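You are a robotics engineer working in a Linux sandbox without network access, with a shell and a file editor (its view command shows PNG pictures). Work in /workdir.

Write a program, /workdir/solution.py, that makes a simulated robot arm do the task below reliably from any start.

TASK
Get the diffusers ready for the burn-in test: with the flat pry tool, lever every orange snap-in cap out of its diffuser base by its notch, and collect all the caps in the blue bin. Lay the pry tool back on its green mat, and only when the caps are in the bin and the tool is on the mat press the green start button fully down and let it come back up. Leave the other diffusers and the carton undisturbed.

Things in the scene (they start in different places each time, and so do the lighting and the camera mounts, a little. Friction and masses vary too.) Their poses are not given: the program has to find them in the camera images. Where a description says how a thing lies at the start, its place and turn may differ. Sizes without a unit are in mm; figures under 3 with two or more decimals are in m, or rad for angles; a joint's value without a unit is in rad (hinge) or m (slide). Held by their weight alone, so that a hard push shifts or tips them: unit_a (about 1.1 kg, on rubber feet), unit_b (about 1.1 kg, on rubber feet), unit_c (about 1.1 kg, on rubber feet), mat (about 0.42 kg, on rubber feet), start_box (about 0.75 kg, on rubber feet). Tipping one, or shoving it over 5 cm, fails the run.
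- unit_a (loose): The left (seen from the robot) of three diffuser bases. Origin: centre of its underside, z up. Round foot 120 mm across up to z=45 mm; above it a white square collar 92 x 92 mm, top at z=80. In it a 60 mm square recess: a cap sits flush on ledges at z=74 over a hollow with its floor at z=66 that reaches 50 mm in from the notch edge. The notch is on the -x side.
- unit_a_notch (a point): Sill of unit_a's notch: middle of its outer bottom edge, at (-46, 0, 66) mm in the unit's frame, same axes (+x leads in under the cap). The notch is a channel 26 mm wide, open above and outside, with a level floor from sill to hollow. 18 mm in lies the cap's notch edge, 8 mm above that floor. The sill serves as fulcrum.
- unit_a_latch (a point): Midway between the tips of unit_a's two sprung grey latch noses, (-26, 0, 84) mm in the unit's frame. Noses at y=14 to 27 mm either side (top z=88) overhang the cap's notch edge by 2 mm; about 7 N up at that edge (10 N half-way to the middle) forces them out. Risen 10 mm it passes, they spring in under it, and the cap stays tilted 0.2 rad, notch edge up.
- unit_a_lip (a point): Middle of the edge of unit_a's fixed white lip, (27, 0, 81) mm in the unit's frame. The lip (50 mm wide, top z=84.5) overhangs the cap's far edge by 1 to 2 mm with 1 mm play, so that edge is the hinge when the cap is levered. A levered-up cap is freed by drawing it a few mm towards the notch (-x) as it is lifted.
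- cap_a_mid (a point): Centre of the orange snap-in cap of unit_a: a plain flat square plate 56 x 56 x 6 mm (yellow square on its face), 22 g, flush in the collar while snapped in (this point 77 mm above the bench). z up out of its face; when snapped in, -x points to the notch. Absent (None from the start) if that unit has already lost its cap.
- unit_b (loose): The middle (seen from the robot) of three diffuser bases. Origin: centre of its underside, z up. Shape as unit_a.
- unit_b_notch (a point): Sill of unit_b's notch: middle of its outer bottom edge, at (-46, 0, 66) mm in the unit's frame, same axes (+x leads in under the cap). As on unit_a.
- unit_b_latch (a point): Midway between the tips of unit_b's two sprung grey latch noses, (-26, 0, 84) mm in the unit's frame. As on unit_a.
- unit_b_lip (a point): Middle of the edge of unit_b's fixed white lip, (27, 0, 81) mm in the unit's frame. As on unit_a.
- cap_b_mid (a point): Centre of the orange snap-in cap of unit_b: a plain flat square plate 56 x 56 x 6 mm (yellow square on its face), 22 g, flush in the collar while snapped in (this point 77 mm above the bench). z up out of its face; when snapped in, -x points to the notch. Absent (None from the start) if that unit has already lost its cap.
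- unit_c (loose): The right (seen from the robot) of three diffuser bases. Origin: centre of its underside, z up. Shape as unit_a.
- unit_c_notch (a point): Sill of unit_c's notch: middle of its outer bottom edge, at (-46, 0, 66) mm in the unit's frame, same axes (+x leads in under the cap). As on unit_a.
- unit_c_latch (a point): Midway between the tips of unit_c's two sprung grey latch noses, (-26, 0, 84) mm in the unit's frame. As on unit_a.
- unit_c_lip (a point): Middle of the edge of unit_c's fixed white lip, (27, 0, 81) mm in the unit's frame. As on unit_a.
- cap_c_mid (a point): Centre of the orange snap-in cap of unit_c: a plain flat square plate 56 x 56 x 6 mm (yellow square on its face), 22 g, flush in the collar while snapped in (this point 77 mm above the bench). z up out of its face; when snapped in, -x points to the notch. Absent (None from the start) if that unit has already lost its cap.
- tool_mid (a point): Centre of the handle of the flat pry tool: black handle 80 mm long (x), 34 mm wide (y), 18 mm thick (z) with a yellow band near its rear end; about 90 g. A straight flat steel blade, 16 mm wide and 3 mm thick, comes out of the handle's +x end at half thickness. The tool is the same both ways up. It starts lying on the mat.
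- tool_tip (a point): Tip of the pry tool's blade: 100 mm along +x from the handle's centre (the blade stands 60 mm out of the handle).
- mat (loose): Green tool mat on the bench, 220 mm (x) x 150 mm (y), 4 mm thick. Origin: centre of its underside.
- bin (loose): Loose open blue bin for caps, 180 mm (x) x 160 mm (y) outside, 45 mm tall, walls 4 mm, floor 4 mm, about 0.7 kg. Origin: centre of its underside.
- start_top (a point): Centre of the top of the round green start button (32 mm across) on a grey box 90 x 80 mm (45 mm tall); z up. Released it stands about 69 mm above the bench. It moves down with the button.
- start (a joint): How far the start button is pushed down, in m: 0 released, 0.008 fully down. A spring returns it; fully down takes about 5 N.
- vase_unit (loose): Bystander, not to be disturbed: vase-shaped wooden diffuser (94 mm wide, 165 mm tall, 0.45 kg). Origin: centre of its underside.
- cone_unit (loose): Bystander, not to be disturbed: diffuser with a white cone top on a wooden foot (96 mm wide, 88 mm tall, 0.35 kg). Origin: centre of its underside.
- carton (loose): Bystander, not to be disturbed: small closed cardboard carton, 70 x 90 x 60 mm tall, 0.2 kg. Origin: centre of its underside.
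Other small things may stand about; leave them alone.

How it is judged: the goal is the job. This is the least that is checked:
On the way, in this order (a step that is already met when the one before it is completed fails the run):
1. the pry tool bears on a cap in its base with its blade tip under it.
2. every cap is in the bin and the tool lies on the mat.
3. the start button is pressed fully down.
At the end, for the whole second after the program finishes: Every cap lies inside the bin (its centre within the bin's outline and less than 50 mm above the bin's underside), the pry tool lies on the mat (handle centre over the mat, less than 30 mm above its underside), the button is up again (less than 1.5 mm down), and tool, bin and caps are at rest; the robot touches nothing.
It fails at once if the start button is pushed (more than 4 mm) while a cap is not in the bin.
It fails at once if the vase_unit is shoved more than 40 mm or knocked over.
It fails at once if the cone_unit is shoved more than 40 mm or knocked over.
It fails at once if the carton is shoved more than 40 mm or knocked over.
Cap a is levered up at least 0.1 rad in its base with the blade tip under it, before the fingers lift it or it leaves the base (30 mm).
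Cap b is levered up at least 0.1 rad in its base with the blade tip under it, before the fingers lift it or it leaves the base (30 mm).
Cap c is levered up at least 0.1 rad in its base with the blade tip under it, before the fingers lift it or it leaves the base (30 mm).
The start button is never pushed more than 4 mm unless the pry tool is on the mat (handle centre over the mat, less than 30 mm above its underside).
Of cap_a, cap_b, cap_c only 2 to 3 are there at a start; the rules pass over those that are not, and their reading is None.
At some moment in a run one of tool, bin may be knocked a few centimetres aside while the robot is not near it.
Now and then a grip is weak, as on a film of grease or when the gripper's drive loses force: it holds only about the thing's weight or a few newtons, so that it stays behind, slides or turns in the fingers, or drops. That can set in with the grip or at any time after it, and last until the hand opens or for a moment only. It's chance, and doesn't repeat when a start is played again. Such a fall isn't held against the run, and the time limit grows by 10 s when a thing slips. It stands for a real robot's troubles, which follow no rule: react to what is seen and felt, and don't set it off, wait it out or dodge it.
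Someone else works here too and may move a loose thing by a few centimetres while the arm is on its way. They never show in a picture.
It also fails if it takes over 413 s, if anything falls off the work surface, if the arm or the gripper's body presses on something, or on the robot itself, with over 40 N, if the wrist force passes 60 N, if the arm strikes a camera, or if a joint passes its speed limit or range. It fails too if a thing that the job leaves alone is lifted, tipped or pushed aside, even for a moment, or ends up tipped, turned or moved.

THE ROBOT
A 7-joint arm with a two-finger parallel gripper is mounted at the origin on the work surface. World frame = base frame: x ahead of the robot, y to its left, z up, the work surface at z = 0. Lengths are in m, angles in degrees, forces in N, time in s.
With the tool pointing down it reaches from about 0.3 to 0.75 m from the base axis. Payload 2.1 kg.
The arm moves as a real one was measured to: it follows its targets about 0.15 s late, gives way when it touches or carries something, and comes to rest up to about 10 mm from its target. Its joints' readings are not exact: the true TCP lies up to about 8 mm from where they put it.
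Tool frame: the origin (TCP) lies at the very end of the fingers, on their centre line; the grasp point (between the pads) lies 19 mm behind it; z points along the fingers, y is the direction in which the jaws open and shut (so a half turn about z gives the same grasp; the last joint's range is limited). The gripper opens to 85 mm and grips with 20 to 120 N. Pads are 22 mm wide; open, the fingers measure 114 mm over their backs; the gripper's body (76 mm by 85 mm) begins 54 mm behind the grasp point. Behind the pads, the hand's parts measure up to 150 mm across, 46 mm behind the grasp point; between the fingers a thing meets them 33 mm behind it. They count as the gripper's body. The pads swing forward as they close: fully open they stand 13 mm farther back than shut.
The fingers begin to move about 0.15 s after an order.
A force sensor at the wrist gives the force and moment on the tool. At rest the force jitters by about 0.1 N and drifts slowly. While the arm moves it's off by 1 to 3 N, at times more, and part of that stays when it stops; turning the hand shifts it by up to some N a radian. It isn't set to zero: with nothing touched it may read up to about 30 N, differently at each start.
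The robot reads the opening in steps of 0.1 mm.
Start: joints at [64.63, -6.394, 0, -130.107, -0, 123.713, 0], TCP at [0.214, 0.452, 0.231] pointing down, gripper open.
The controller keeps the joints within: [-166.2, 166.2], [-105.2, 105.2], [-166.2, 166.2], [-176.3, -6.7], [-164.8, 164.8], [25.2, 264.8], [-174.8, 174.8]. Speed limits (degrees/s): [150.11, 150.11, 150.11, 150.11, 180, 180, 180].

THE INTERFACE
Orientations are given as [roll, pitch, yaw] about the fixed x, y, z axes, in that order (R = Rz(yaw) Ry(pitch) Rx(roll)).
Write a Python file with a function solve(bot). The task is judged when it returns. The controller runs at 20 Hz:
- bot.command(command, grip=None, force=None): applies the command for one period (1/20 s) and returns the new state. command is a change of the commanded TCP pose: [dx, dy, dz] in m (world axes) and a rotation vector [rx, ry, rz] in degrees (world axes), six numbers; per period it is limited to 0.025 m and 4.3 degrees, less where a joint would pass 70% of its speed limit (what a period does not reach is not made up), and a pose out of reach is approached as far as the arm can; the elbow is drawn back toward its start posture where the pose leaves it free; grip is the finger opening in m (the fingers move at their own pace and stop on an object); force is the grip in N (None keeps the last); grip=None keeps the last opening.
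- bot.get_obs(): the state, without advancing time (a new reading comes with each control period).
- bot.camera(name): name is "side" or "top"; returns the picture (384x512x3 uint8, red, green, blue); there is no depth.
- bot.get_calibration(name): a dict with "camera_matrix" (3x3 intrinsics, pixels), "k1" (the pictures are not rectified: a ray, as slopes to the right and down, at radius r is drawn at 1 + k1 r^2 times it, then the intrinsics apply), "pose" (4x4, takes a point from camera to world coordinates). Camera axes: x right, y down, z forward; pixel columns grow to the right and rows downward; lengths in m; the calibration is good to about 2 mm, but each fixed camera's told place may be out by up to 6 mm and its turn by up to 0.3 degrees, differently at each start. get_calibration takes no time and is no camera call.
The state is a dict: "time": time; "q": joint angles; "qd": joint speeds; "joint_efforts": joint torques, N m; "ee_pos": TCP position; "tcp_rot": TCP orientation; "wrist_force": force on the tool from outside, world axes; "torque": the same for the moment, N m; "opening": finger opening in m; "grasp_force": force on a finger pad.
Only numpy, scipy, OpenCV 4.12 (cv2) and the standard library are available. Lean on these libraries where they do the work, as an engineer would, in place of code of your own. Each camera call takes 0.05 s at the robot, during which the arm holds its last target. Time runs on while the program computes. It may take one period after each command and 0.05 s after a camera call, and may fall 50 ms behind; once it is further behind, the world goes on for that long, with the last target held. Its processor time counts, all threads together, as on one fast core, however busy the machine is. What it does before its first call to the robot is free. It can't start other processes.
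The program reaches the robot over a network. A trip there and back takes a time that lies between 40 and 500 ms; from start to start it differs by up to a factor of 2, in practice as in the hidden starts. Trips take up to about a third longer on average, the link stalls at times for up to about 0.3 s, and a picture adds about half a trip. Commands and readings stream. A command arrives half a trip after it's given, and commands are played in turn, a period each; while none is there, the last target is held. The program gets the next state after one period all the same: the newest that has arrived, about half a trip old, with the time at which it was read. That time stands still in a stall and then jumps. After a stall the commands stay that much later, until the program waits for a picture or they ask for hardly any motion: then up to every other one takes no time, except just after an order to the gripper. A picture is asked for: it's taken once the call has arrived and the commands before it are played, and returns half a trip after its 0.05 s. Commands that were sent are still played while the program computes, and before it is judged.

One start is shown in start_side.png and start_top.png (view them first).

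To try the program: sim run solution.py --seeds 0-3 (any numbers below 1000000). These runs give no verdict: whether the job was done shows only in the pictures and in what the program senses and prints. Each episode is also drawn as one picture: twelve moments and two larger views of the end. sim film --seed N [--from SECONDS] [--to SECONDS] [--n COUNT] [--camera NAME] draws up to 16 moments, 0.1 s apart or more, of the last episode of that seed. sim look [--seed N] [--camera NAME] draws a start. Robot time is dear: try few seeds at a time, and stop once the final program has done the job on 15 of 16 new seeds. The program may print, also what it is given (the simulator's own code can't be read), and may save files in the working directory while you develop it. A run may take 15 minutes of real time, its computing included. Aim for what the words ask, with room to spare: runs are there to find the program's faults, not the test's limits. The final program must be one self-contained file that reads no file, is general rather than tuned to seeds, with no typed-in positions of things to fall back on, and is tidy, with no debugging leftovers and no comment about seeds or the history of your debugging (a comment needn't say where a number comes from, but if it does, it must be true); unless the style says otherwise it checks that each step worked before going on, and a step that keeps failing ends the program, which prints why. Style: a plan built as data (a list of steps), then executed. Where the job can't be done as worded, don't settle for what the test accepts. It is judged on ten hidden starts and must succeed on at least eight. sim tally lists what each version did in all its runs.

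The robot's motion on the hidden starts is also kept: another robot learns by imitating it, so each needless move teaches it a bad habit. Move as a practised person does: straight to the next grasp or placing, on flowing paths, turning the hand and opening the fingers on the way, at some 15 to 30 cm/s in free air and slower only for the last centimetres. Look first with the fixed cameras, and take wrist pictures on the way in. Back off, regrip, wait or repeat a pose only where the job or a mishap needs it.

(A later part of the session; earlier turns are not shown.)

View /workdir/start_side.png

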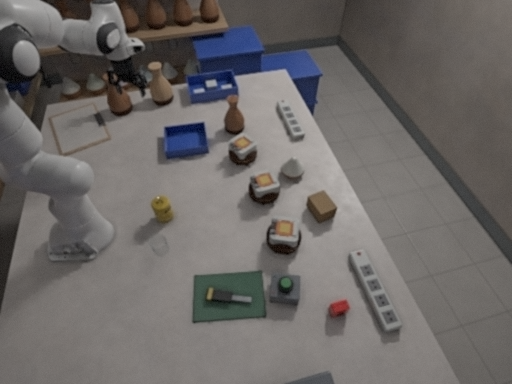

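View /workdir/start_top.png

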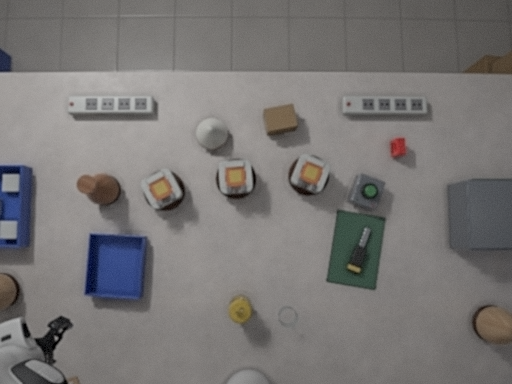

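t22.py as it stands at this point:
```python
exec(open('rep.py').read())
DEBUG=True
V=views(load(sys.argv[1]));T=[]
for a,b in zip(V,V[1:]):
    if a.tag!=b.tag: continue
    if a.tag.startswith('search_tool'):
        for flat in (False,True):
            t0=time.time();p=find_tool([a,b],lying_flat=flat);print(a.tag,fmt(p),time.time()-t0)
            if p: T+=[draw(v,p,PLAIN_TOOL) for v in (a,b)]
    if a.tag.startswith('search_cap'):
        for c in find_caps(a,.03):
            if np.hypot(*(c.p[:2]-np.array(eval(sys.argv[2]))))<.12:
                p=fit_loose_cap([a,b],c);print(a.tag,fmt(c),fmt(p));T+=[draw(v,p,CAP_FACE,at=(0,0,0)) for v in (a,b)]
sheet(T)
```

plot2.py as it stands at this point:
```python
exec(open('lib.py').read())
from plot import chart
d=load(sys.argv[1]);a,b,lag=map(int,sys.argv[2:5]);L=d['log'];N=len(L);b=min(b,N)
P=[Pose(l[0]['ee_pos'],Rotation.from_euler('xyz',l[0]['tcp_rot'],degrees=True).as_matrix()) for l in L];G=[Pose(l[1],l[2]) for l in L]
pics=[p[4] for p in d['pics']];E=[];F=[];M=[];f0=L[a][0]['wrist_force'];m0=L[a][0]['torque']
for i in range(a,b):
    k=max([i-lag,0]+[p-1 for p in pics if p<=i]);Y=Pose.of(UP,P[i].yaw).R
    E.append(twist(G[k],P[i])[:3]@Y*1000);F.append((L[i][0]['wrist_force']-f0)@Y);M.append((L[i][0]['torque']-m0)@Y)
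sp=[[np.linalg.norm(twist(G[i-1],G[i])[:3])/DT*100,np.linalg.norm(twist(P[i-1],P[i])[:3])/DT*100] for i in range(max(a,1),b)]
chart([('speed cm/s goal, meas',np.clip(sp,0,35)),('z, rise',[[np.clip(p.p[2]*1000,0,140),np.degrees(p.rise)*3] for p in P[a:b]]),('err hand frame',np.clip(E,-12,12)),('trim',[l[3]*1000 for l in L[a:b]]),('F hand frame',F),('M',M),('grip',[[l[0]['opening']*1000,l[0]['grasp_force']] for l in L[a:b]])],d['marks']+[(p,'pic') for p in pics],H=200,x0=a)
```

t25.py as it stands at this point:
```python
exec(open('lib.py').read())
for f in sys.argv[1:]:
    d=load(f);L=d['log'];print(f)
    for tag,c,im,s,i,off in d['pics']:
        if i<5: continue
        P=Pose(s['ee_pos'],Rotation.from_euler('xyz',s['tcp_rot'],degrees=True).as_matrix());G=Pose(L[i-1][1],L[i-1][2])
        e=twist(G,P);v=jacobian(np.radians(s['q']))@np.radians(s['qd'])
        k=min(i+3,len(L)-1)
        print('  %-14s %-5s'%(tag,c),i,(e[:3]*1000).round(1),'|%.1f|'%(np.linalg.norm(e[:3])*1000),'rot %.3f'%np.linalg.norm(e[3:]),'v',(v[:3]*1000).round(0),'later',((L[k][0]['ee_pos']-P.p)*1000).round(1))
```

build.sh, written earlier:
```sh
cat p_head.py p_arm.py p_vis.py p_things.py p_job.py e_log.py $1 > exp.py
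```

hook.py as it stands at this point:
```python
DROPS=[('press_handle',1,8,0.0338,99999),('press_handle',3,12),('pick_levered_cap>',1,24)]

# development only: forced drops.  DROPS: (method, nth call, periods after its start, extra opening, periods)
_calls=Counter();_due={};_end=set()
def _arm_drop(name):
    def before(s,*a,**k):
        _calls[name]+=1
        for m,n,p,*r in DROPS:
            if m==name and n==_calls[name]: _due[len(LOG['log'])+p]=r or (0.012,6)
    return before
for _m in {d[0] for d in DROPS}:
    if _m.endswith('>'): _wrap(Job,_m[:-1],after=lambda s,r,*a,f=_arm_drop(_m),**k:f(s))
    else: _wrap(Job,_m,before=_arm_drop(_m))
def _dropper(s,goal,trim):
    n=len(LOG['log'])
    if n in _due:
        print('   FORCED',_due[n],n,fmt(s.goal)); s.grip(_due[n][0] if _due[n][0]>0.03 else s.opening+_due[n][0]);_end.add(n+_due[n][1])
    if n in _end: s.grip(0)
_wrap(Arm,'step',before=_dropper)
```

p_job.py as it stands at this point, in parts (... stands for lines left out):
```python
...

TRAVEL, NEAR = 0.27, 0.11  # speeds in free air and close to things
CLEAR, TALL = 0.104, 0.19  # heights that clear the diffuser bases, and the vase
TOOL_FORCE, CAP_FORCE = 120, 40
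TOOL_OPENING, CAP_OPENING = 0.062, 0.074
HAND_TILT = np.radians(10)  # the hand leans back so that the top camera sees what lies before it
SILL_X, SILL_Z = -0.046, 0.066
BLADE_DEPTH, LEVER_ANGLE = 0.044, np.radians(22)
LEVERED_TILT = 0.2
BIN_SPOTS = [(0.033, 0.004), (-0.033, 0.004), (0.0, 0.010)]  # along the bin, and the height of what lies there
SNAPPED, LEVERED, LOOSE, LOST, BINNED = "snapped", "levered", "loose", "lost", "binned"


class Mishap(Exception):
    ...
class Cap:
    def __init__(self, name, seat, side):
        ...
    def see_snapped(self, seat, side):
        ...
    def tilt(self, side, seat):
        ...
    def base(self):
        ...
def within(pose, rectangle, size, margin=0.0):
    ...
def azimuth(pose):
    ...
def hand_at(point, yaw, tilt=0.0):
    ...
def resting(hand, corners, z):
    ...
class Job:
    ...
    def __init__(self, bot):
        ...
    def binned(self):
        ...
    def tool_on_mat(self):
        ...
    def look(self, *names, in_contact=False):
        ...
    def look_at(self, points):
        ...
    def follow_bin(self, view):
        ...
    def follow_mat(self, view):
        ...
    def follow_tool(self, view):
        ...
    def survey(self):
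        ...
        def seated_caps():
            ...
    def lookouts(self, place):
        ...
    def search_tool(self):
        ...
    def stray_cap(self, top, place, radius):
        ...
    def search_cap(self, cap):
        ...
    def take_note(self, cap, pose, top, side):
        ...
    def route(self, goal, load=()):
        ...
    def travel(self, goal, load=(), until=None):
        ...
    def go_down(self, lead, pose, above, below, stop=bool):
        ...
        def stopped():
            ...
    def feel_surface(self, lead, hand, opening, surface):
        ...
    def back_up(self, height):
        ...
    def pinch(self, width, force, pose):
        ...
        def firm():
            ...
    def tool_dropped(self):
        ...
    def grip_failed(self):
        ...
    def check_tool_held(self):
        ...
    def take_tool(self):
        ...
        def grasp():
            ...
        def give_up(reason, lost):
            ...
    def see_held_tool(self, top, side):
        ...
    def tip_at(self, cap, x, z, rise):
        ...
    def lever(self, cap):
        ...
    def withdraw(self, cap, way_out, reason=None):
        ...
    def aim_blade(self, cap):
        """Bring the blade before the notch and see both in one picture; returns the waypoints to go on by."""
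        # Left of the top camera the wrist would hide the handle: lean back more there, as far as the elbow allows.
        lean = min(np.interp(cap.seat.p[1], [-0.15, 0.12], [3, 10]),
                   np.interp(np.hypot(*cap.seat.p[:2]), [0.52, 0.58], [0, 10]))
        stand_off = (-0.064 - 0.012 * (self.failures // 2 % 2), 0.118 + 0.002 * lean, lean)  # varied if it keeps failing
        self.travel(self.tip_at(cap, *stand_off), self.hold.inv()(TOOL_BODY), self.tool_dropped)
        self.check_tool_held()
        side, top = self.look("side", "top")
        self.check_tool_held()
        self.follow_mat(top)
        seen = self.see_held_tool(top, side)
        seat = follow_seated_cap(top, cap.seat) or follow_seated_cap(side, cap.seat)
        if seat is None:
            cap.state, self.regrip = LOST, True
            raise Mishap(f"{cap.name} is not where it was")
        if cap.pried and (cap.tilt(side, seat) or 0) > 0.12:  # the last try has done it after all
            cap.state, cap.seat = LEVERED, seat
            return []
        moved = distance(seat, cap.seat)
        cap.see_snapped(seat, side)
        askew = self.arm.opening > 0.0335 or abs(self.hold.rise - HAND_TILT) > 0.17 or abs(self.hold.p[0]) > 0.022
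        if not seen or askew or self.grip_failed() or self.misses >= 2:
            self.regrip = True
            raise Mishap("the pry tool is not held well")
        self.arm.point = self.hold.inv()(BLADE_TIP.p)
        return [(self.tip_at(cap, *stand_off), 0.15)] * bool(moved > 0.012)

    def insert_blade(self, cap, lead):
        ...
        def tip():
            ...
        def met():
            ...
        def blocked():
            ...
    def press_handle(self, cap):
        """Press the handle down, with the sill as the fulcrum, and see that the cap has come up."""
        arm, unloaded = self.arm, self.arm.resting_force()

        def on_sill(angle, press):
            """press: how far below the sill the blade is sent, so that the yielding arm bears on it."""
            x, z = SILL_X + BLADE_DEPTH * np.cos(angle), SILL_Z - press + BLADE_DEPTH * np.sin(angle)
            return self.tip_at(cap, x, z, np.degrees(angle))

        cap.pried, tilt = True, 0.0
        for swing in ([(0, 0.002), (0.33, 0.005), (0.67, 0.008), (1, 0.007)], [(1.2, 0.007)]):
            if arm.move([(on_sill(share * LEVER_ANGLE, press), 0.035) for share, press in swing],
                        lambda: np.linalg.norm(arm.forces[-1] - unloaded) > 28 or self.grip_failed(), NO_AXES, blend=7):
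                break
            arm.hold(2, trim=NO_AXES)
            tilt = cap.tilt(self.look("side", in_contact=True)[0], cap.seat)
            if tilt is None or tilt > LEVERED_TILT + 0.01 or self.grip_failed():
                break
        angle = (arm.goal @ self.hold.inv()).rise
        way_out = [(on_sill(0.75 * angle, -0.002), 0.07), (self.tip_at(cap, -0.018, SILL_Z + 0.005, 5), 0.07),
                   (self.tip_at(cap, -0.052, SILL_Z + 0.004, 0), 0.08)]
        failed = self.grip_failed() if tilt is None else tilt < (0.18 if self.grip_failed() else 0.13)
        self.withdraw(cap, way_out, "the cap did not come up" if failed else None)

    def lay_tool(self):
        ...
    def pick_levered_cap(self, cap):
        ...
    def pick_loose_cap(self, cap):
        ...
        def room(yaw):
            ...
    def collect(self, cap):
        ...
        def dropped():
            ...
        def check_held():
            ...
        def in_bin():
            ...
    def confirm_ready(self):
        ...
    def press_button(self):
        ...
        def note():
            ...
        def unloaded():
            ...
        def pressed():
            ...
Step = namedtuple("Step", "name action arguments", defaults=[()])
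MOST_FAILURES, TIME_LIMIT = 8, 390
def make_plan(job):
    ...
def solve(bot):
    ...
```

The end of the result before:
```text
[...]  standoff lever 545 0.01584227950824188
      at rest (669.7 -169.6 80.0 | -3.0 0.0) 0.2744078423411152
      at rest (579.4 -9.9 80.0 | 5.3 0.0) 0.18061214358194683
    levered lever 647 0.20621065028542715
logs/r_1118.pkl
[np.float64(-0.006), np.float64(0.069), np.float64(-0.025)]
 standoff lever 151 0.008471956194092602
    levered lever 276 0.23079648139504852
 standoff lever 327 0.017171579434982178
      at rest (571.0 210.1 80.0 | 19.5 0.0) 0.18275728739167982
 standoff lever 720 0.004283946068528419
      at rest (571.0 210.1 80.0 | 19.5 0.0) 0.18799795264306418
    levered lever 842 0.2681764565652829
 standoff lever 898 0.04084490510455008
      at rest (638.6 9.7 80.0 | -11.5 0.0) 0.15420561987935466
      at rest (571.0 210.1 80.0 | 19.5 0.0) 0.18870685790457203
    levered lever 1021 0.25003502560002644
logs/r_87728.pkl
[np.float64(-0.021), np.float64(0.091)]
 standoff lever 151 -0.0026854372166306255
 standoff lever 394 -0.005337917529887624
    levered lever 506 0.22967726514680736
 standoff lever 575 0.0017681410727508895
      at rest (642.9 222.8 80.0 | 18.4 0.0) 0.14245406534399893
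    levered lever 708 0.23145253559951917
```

```bash
cd /workdir && sed -i 's/(cap.tilt(side, seat) or 0) > 0.12/(cap.tilt(side, seat) or 0) > 0.1/; s/0.044, np.radians(22)/0.044, np.radians(23.5)/; s/\[(1.2, 0.007)\]/[(1.15, 0.007)]/; s/tilt > LEVERED_TILT + 0.01/tilt > LEVERED_TILT/' p_job.py && cat > hook.py <<'E'
DROPS=[('press_handle',1,2,0.02,40)]
E
cat e_drop.py >> hook.py; cat >> hook.py <<'E'
_job=[];_done=set()
_wrap(Job,'collect',before=lambda s,c:(_job.clear(),_job.extend([s,c])))
def _geo(s,goal,trim):
    if not _job or s.state['grasp_force']<20 or s.opening<.05: return
    j,c=_job;n=len(LOG['log'])
    if 'a' not in _done and distance(goal,c.seat)>.042: _done.add('a');_due[n]=(0.012,6)
    elif 'b' not in _done and j.binned()==1 and within(goal,j.bin,BIN_SIZE,-.035): _done.add('b');_due[n]=(0.012,6)
_wrap(Arm,'step',before=_geo)
E
sh build.sh hook.py; sim run exp.py --seeds 33 2>&1 | grep -v "side 0"
```

```text
seed 33: ran (147.54 s, 3.86 s of it while the program computed)
  peaks (forces smoothed over 0.04 s; joint_speed as a share of its limit): {'wrist_N': 34.36, 'joint_speed': 0.49}; upsets: ['bin was moved 18 mm at 76.3 s', 'tool knocked at 88.9 s']
  printed:
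    -- 0.0 survey 0
    tool 1.0074325 0.7814726660721871
    tool 1.0007962 0.7861926357807868
    lag 12 ['(563.4 211.2 80.0 | 4.2 0.0)', '(660.0 -15.9 80.0 | -8.7 0.0)', '(566.4 -239.4 80.0 | -28.4 0.0)'] tool (368.4 414.1 14.0 | -23.7 0.0) btn (569.1 390.4 69.0 | 0.0 0.0) mat (378.8 410.8 4.0 | -12.1 0.0) bin (419.7 -383.6 45.0 | -15.1 0.0) [[0.78, 0.11], [0.59, -0.4], [0.25, 0.03]]
    -- 1.1 take_tool 2
    tool 1.0067115 0.7894061465302733
      hold (-0.6 0.0 -8.2 | 0.0 9.8) off [0.     0.     4.6475]
    -- 8.5 lever 123
    held top 0.93 (-2.2 -0.3 0.4 | -0.0 -0.0)
      hold (1.6 0.0 -8.6 | 0.0 9.8) off [-0.0224  0.3439  4.6475]
      tip [-63.4488   0.8139 136.033 ]
    12.0 s: could not lever cap 1: the blade missed the notch
    -- 12.0 lever 167
    held top 0.93 (0.1 -0.1 -0.0 | 0.0 -0.0)
      hold (1.4 0.0 -8.6 | 0.0 9.8) off [-0.0284  0.4132  4.6475]
      tip [-36.8572   2.4032  66.0413]
       FORCED [0.02, 40] 278 (463.0 203.4 58.4 | 4.4 9.0)
    19.5 s: could not lever cap 1: the grip on the pry tool went weak
    -- 19.5 lever 290
    22.5 s: could not lever cap 1: the pry tool slipped out of the fingers
    -- 22.5 search_tool 325
    tool 0.8910922 0.5046594195394835
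      tool (452.0 205.1 33.2 | -40.6 40.5)
    -- 25.5 take_tool 362
    31.2 s: could not take the pry tool: the fingers did not get hold of the pry tool
    -- 31.2 search_tool 471
    tool 0.94025105 0.8067653301616375
      tool (387.6 212.9 10.3 | 29.8 -11.2)
    -- 35.2 take_tool 526
    tool 1.2889144 0.8171651376936095
      hold (2.0 0.0 -7.5 | 0.0 10.3) off [-0.0224  0.3439  2.9998]
    -- 41.8 lever 642
    held top 0.95 (-3.1 1.8 0.5 | 0.0 -0.0)
      hold (5.1 0.0 -8.0 | 0.0 10.3) off [ 0.1278 -1.4141  2.9998]
    44.6 s: could not lever cap 1: cap 1 is not where it was
    -- 44.6 lay_tool 673
    -- 47.8 search_cap 733
      cap loose (661.2 75.4 39.0 | 156.7 -8.9)
    -- 51.3 take_tool 779
    tool 1.0546019 0.7194585173682306
      hold (1.1 0.0 -7.9 | 0.0 10.1) off [ 0.1278 -1.4141  3.949 ]
    -- 57.8 lever 893
    held top 0.95 (-3.9 -1.6 0.4 | 0.0 -0.0)
      hold (5.0 0.0 -8.4 | 0.0 10.1) off [0.2393 1.952  3.949 ]
      tip [-37.7228   1.9172  66.8018]
      tilt 0.2114333633274739 flat 0.016667446937476755
    -- 68.5 lever 1067
    held top 0.94 (-1.0 0.9 0.1 | -0.0 -0.0)
      hold (6.1 0.0 -7.6 | 0.0 10.1) off [-0.1542  1.1959  3.949 ]
      tip [-37.6915   0.8373  65.5835]
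      tilt 0.1700999283829177 flat -0.033090693823584205
      tilt 0.19708623736418635 flat -0.033090693823584205
    -- 80.9 lay_tool 1261
    -- 86.7 collect 1378
    91.0 s: could not put cap 1 in the bin: the fingers did not get hold of cap 1
    -- 91.0 search_cap 1464
      cap loose (660.8 75.3 41.9 | 157.1 -3.4)
    -- 95.0 collect 1520
    98.9 s: could not put cap 1 in the bin: the fingers did not get hold of cap 1
    -- 98.9 search_cap 1593
      cap loose (660.8 75.3 41.1 | 157.0 -3.6)
    -- 102.9 collect 1649
    106.7 s: could not put cap 1 in the bin: the fingers did not get hold of cap 1
    -- 106.7 search_cap 1719
      cap loose (661.3 75.7 38.1 | 156.9 -5.8)
    -- 110.7 collect 1774
    114.5 s: could not put cap 1 in the bin: the fingers did not get hold of cap 1
    -- 114.5 search_cap 1843
       FORCED (0.012, 6) 1847 (661.3 75.7 36.2 | -23.1 -0.0)
      cap loose (661.0 75.5 40.1 | 157.1 -4.6)
    -- 118.5 collect 1899
    122.4 s: could not put cap 1 in the bin: the fingers did not get hold of cap 1
    -- 122.4 search_cap 1972
      cap loose (661.3 75.3 39.1 | 156.7 -8.8)
    -- 126.4 collect 2028
    130.3 s: could not put cap 1 in the bin: the fingers did not get hold of cap 1
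    -- 130.3 search_cap 2101
      cap loose (660.9 75.5 39.8 | 157.1 -4.1)
    -- 134.3 collect 2157
    138.1 s: could not put cap 1 in the bin: the fingers did not get hold of cap 1
    -- 138.1 search_cap 2227
      cap loose (660.9 75.5 39.7 | 157.7 -5.4)
    -- 142.1 collect 2283
    145.8 s: could not put cap 1 in the bin: the fingers did not get hold of cap 1
    Giving up: failed 8 times to put cap 1 in the bin.
    logs/r_8272.pkl
seed 33 drawn, picture: /workdir/pics/film_18_33.png
1 run
```

View /workdir/pics/film_18_33.png

```bash
cd /workdir && sim film --seed 33 --from 18.5 --to 22.5 --n 16 --camera side; python3 t22.py logs/r_8272.pkl "(.66,.07)" | head -12; python3 plot2.py logs/r_8272.pkl 130 480 12
```

View /workdir/v2.png

View /workdir/v.png

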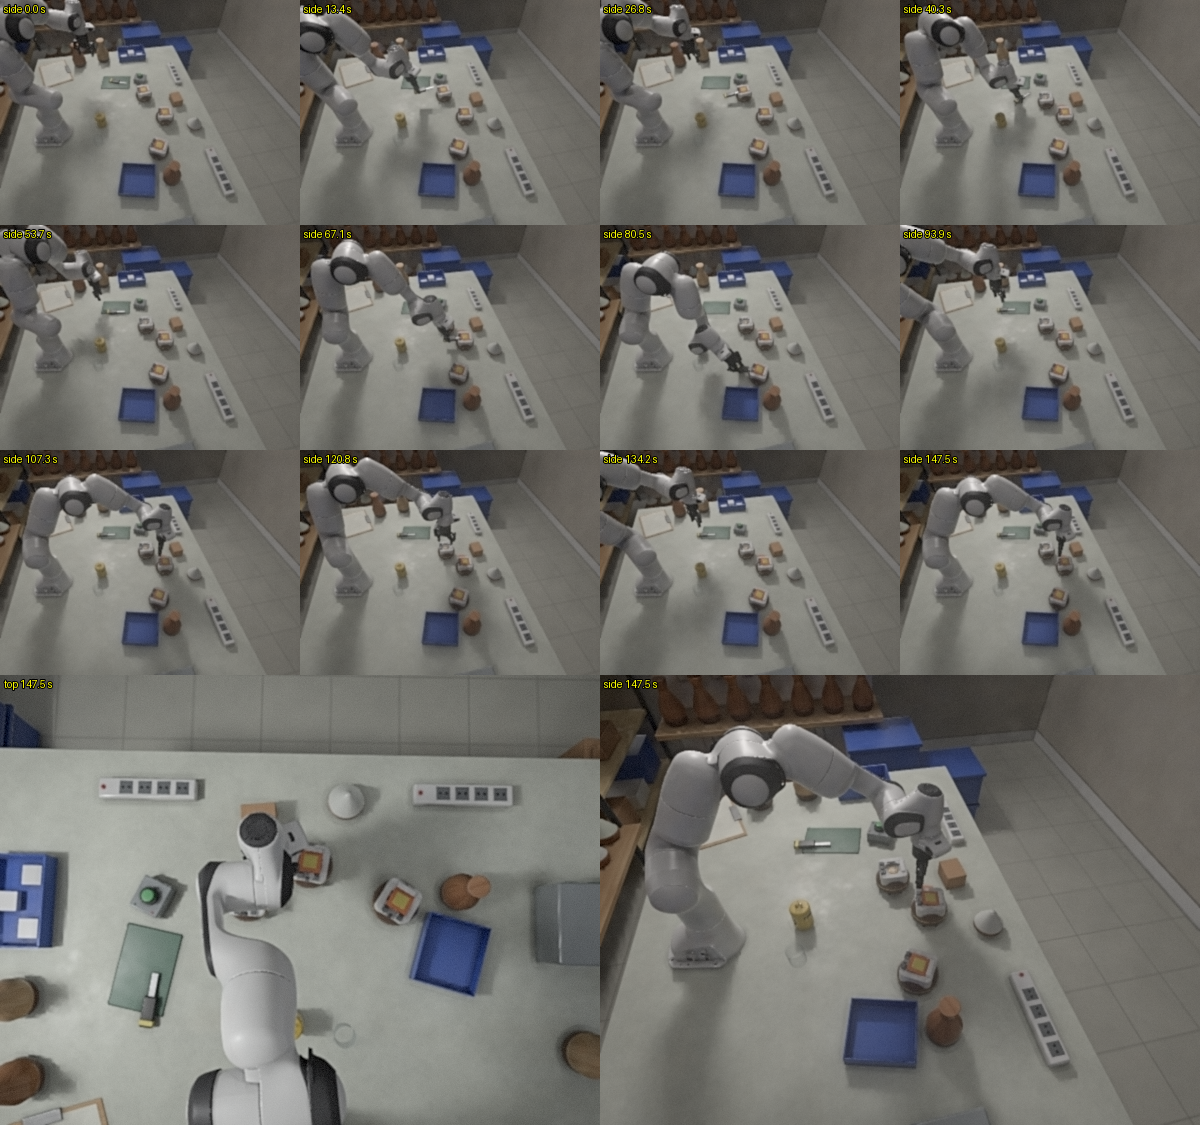

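```text
picture: /workdir/pics/part_0_33.png
tool 0.8910922 0.5046594195394835
search_tool 362 (452.0 205.1 33.2 | -40.6 40.5) 0.23713207244873047
tool 0.5371014 0.6165007936454054
search_tool 362 (460.2 207.9 14.0 | -1.2 0.0) 0.10659432411193848
tool 0.94025105 0.8067653301616375
search_tool 526 (387.6 212.9 10.3 | 29.8 -11.2) 0.1638350486755371
tool 0.715538 0.7681814279434136
search_tool 526 (389.3 213.1 14.0 | 26.8 0.0) 0.1630704402923584
search_cap 779 (662.9 75.3 30.0 | 64.4 0.0) (661.2 75.4 39.0 | 156.7 -8.9)
search_cap 779 (666.5 -16.0 30.0 | 79.6 0.0) (658.2 -15.6 79.8 | 170.2 1.9)
search_cap 1520 (663.5 75.0 30.0 | 64.4 0.0) (660.8 75.3 41.9 | 157.1 -3.4)
search_cap 1520 (667.0 -16.4 30.0 | 79.7 0.0) (657.4 -16.2 85.1 | 171.7 9.0)
```

```text
read_image /workdir/v2.png failed: ret.returncode=1, ret.stderr=b'convert: the picture is 1728x4320 pixels; each side may be at most 4096\n'
```

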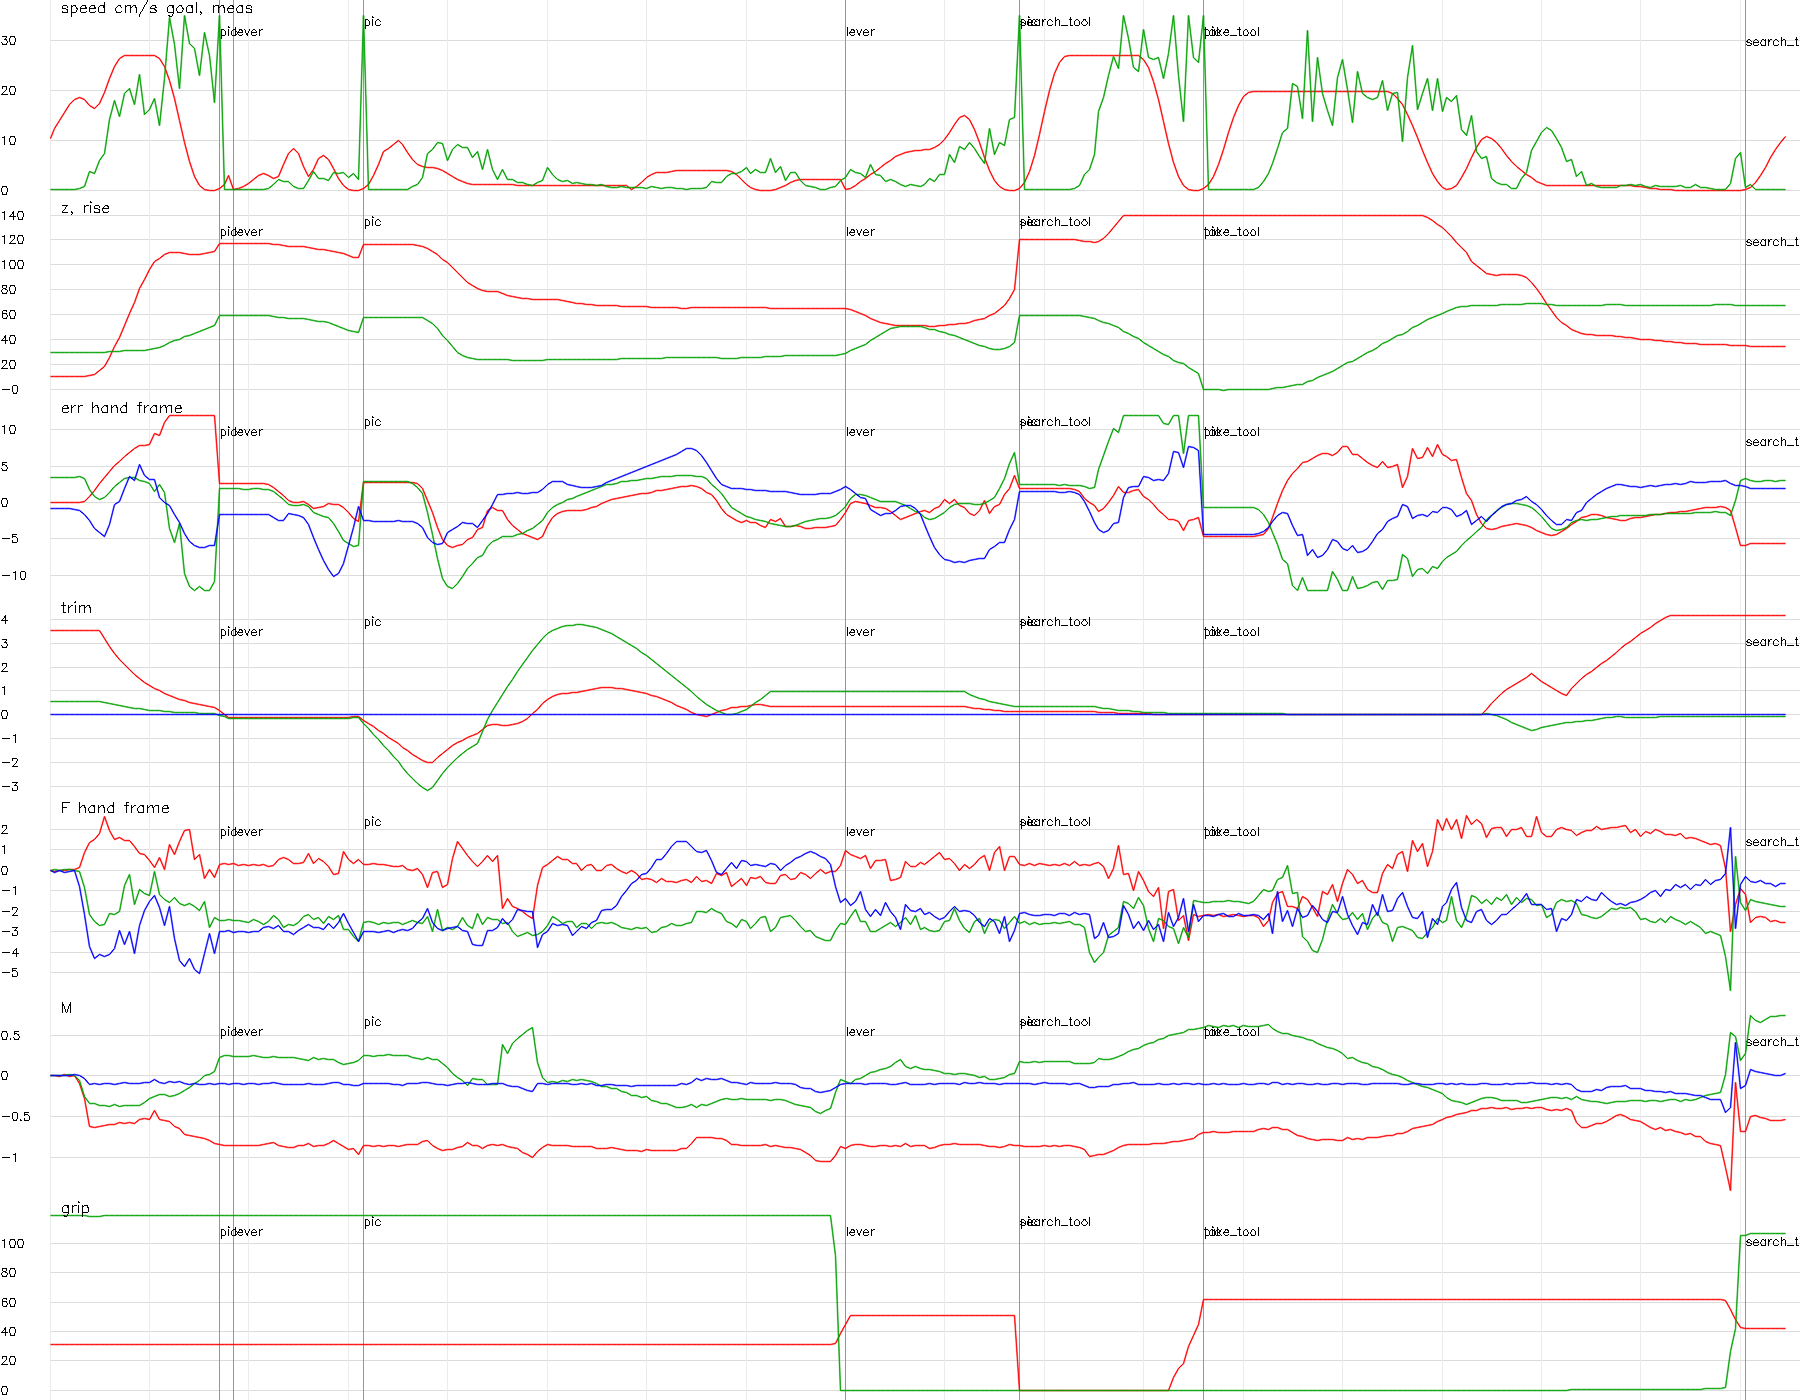

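```bash
cd /workdir && python3 -c "
import cv2;im=cv2.imread('v2.png');cv2.imwrite('v2.png',im[:432*4])"
```

View /workdir/v2.png

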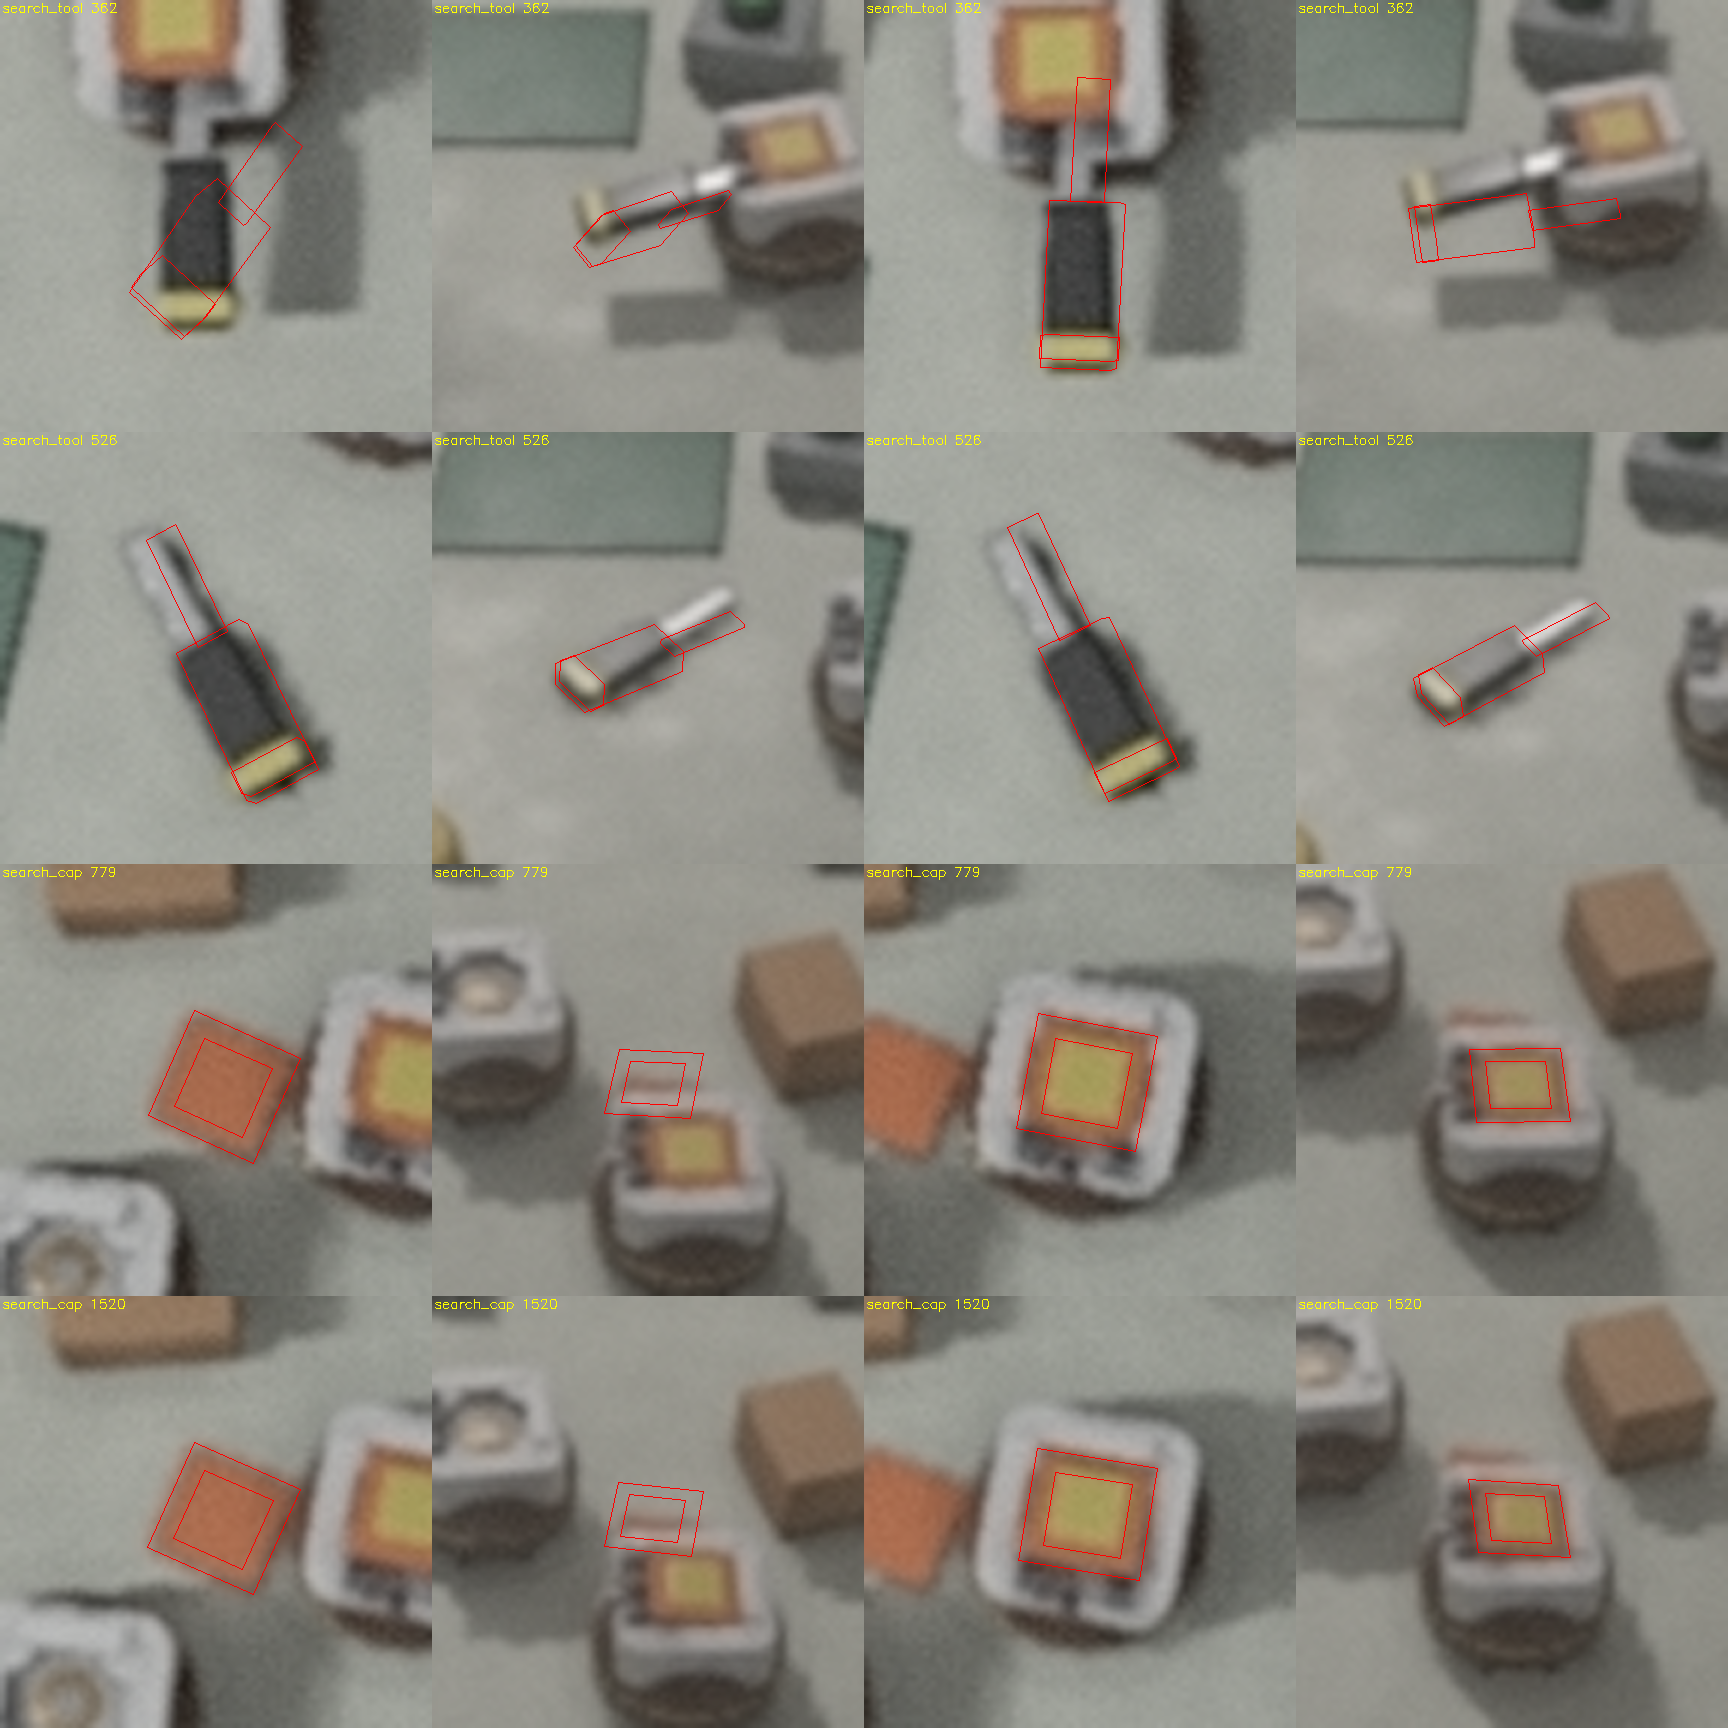

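```bash
cd /workdir && cat > t27.py <<'E'
exec(open('rep.py').read())
V=views(load(sys.argv[1]));top,side=V[:2]
caps=[Cap('',fit_seated_cap(top,facing_notch(top,c))[0],side) for c in find_caps(top,CAP_TOP)]
a,b=V[-2:]
for c in caps:
    s=follow_seated_cap(a,c.seat);print(fmt(c.seat),fmt(s),s and c.tilt(b,s))
E
python3 t27.py logs/r_8272.pkl; python3 plot2.py logs/r_8272.pkl 930 1290 12;python3 t25.py logs/r_8272.pkl | grep lever
```

View /workdir/v.png

```text
(660.0 -15.9 80.0 | -8.7 0.0) (659.6 -17.0 80.0 | -6.7 0.0) 0.16546916290801547
(563.4 211.2 80.0 | 4.2 0.0) None None
(566.4 -239.4 80.0 | -28.4 0.0) (565.8 -240.9 80.0 | -29.5 0.0) 0.1702010110345501
  lever          side  164 [ 2.3  2.4 -1.6] |3.7| rot 0.009 v [ 1. -2. -0.] later [ 0.2 -0.4  0. ]
  lever          top   164 [ 2.5  2.  -1.6] |3.6| rot 0.010 v [ 0. -1. -0.] later [0. 0. 0.]
  lever          side  193 [ 2.7  3.  -2.5] |4.7| rot 0.014 v [-1. -0. -1.] later [-0.2  0.1 -0.1]
  lever          top   193 [ 2.5  3.1 -2.6] |4.7| rot 0.015 v [-0. -1. -0.] later [0. 0. 0.]
  lever          side  325 [1.8 2.3 1.4] |3.2| rot 0.011 v [1. 0. 1.] later [-0.1  0.3  0.1]
  lever          top   325 [1.7 2.6 1.4] |3.4| rot 0.012 v [ 1. -0.  1.] later [0. 0. 0.]
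  lever          side  673 [ 0.5 -2.3 -5.4] |5.9| rot 0.019 v [ 0.  0. -0.] later [-0.1  0.3 -0. ]
  lever          top   673 [ 0.3 -2.1 -5.4] |5.8| rot 0.019 v [-0. -0. -0.] later [0. 0. 0.]
  lever          side  946 [-1.8  1.4  1.4] |2.7| rot 0.009 v [ 2. -3.  2.] later [ 0.1 -0.9  0. ]
  lever          top   946 [-1.8  0.6  1.4] |2.4| rot 0.009 v [-1.  1. -1.] later [ 0. -0.  0.]
  lever          side  1067 [-0.4 -2.   3.8] |4.4| rot 0.010 v [-1. -1. -1.] later [-0.  0. -0.]
  lever          side  1120 [ 3.3 -1.5 -2.2] |4.2| rot 0.020 v [-0.  2. -0.] later [-0.1 -0.4  0. ]
  lever          top   1120 [ 3.1 -1.9 -2.2] |4.3| rot 0.019 v [ 0. -0.  0.] later [ 0. -0. -0.]
  lever          side  1246 [-1.1  0.   2.9] |3.1| rot 0.008 v [ 0. -0.  1.] later [-0. -0. -0.]
  lever          side  1261 [-1.2  0.2  2.2] |2.5| rot 0.006 v [-0. -1. -0.] later [-0.   0.  -0.1]
```

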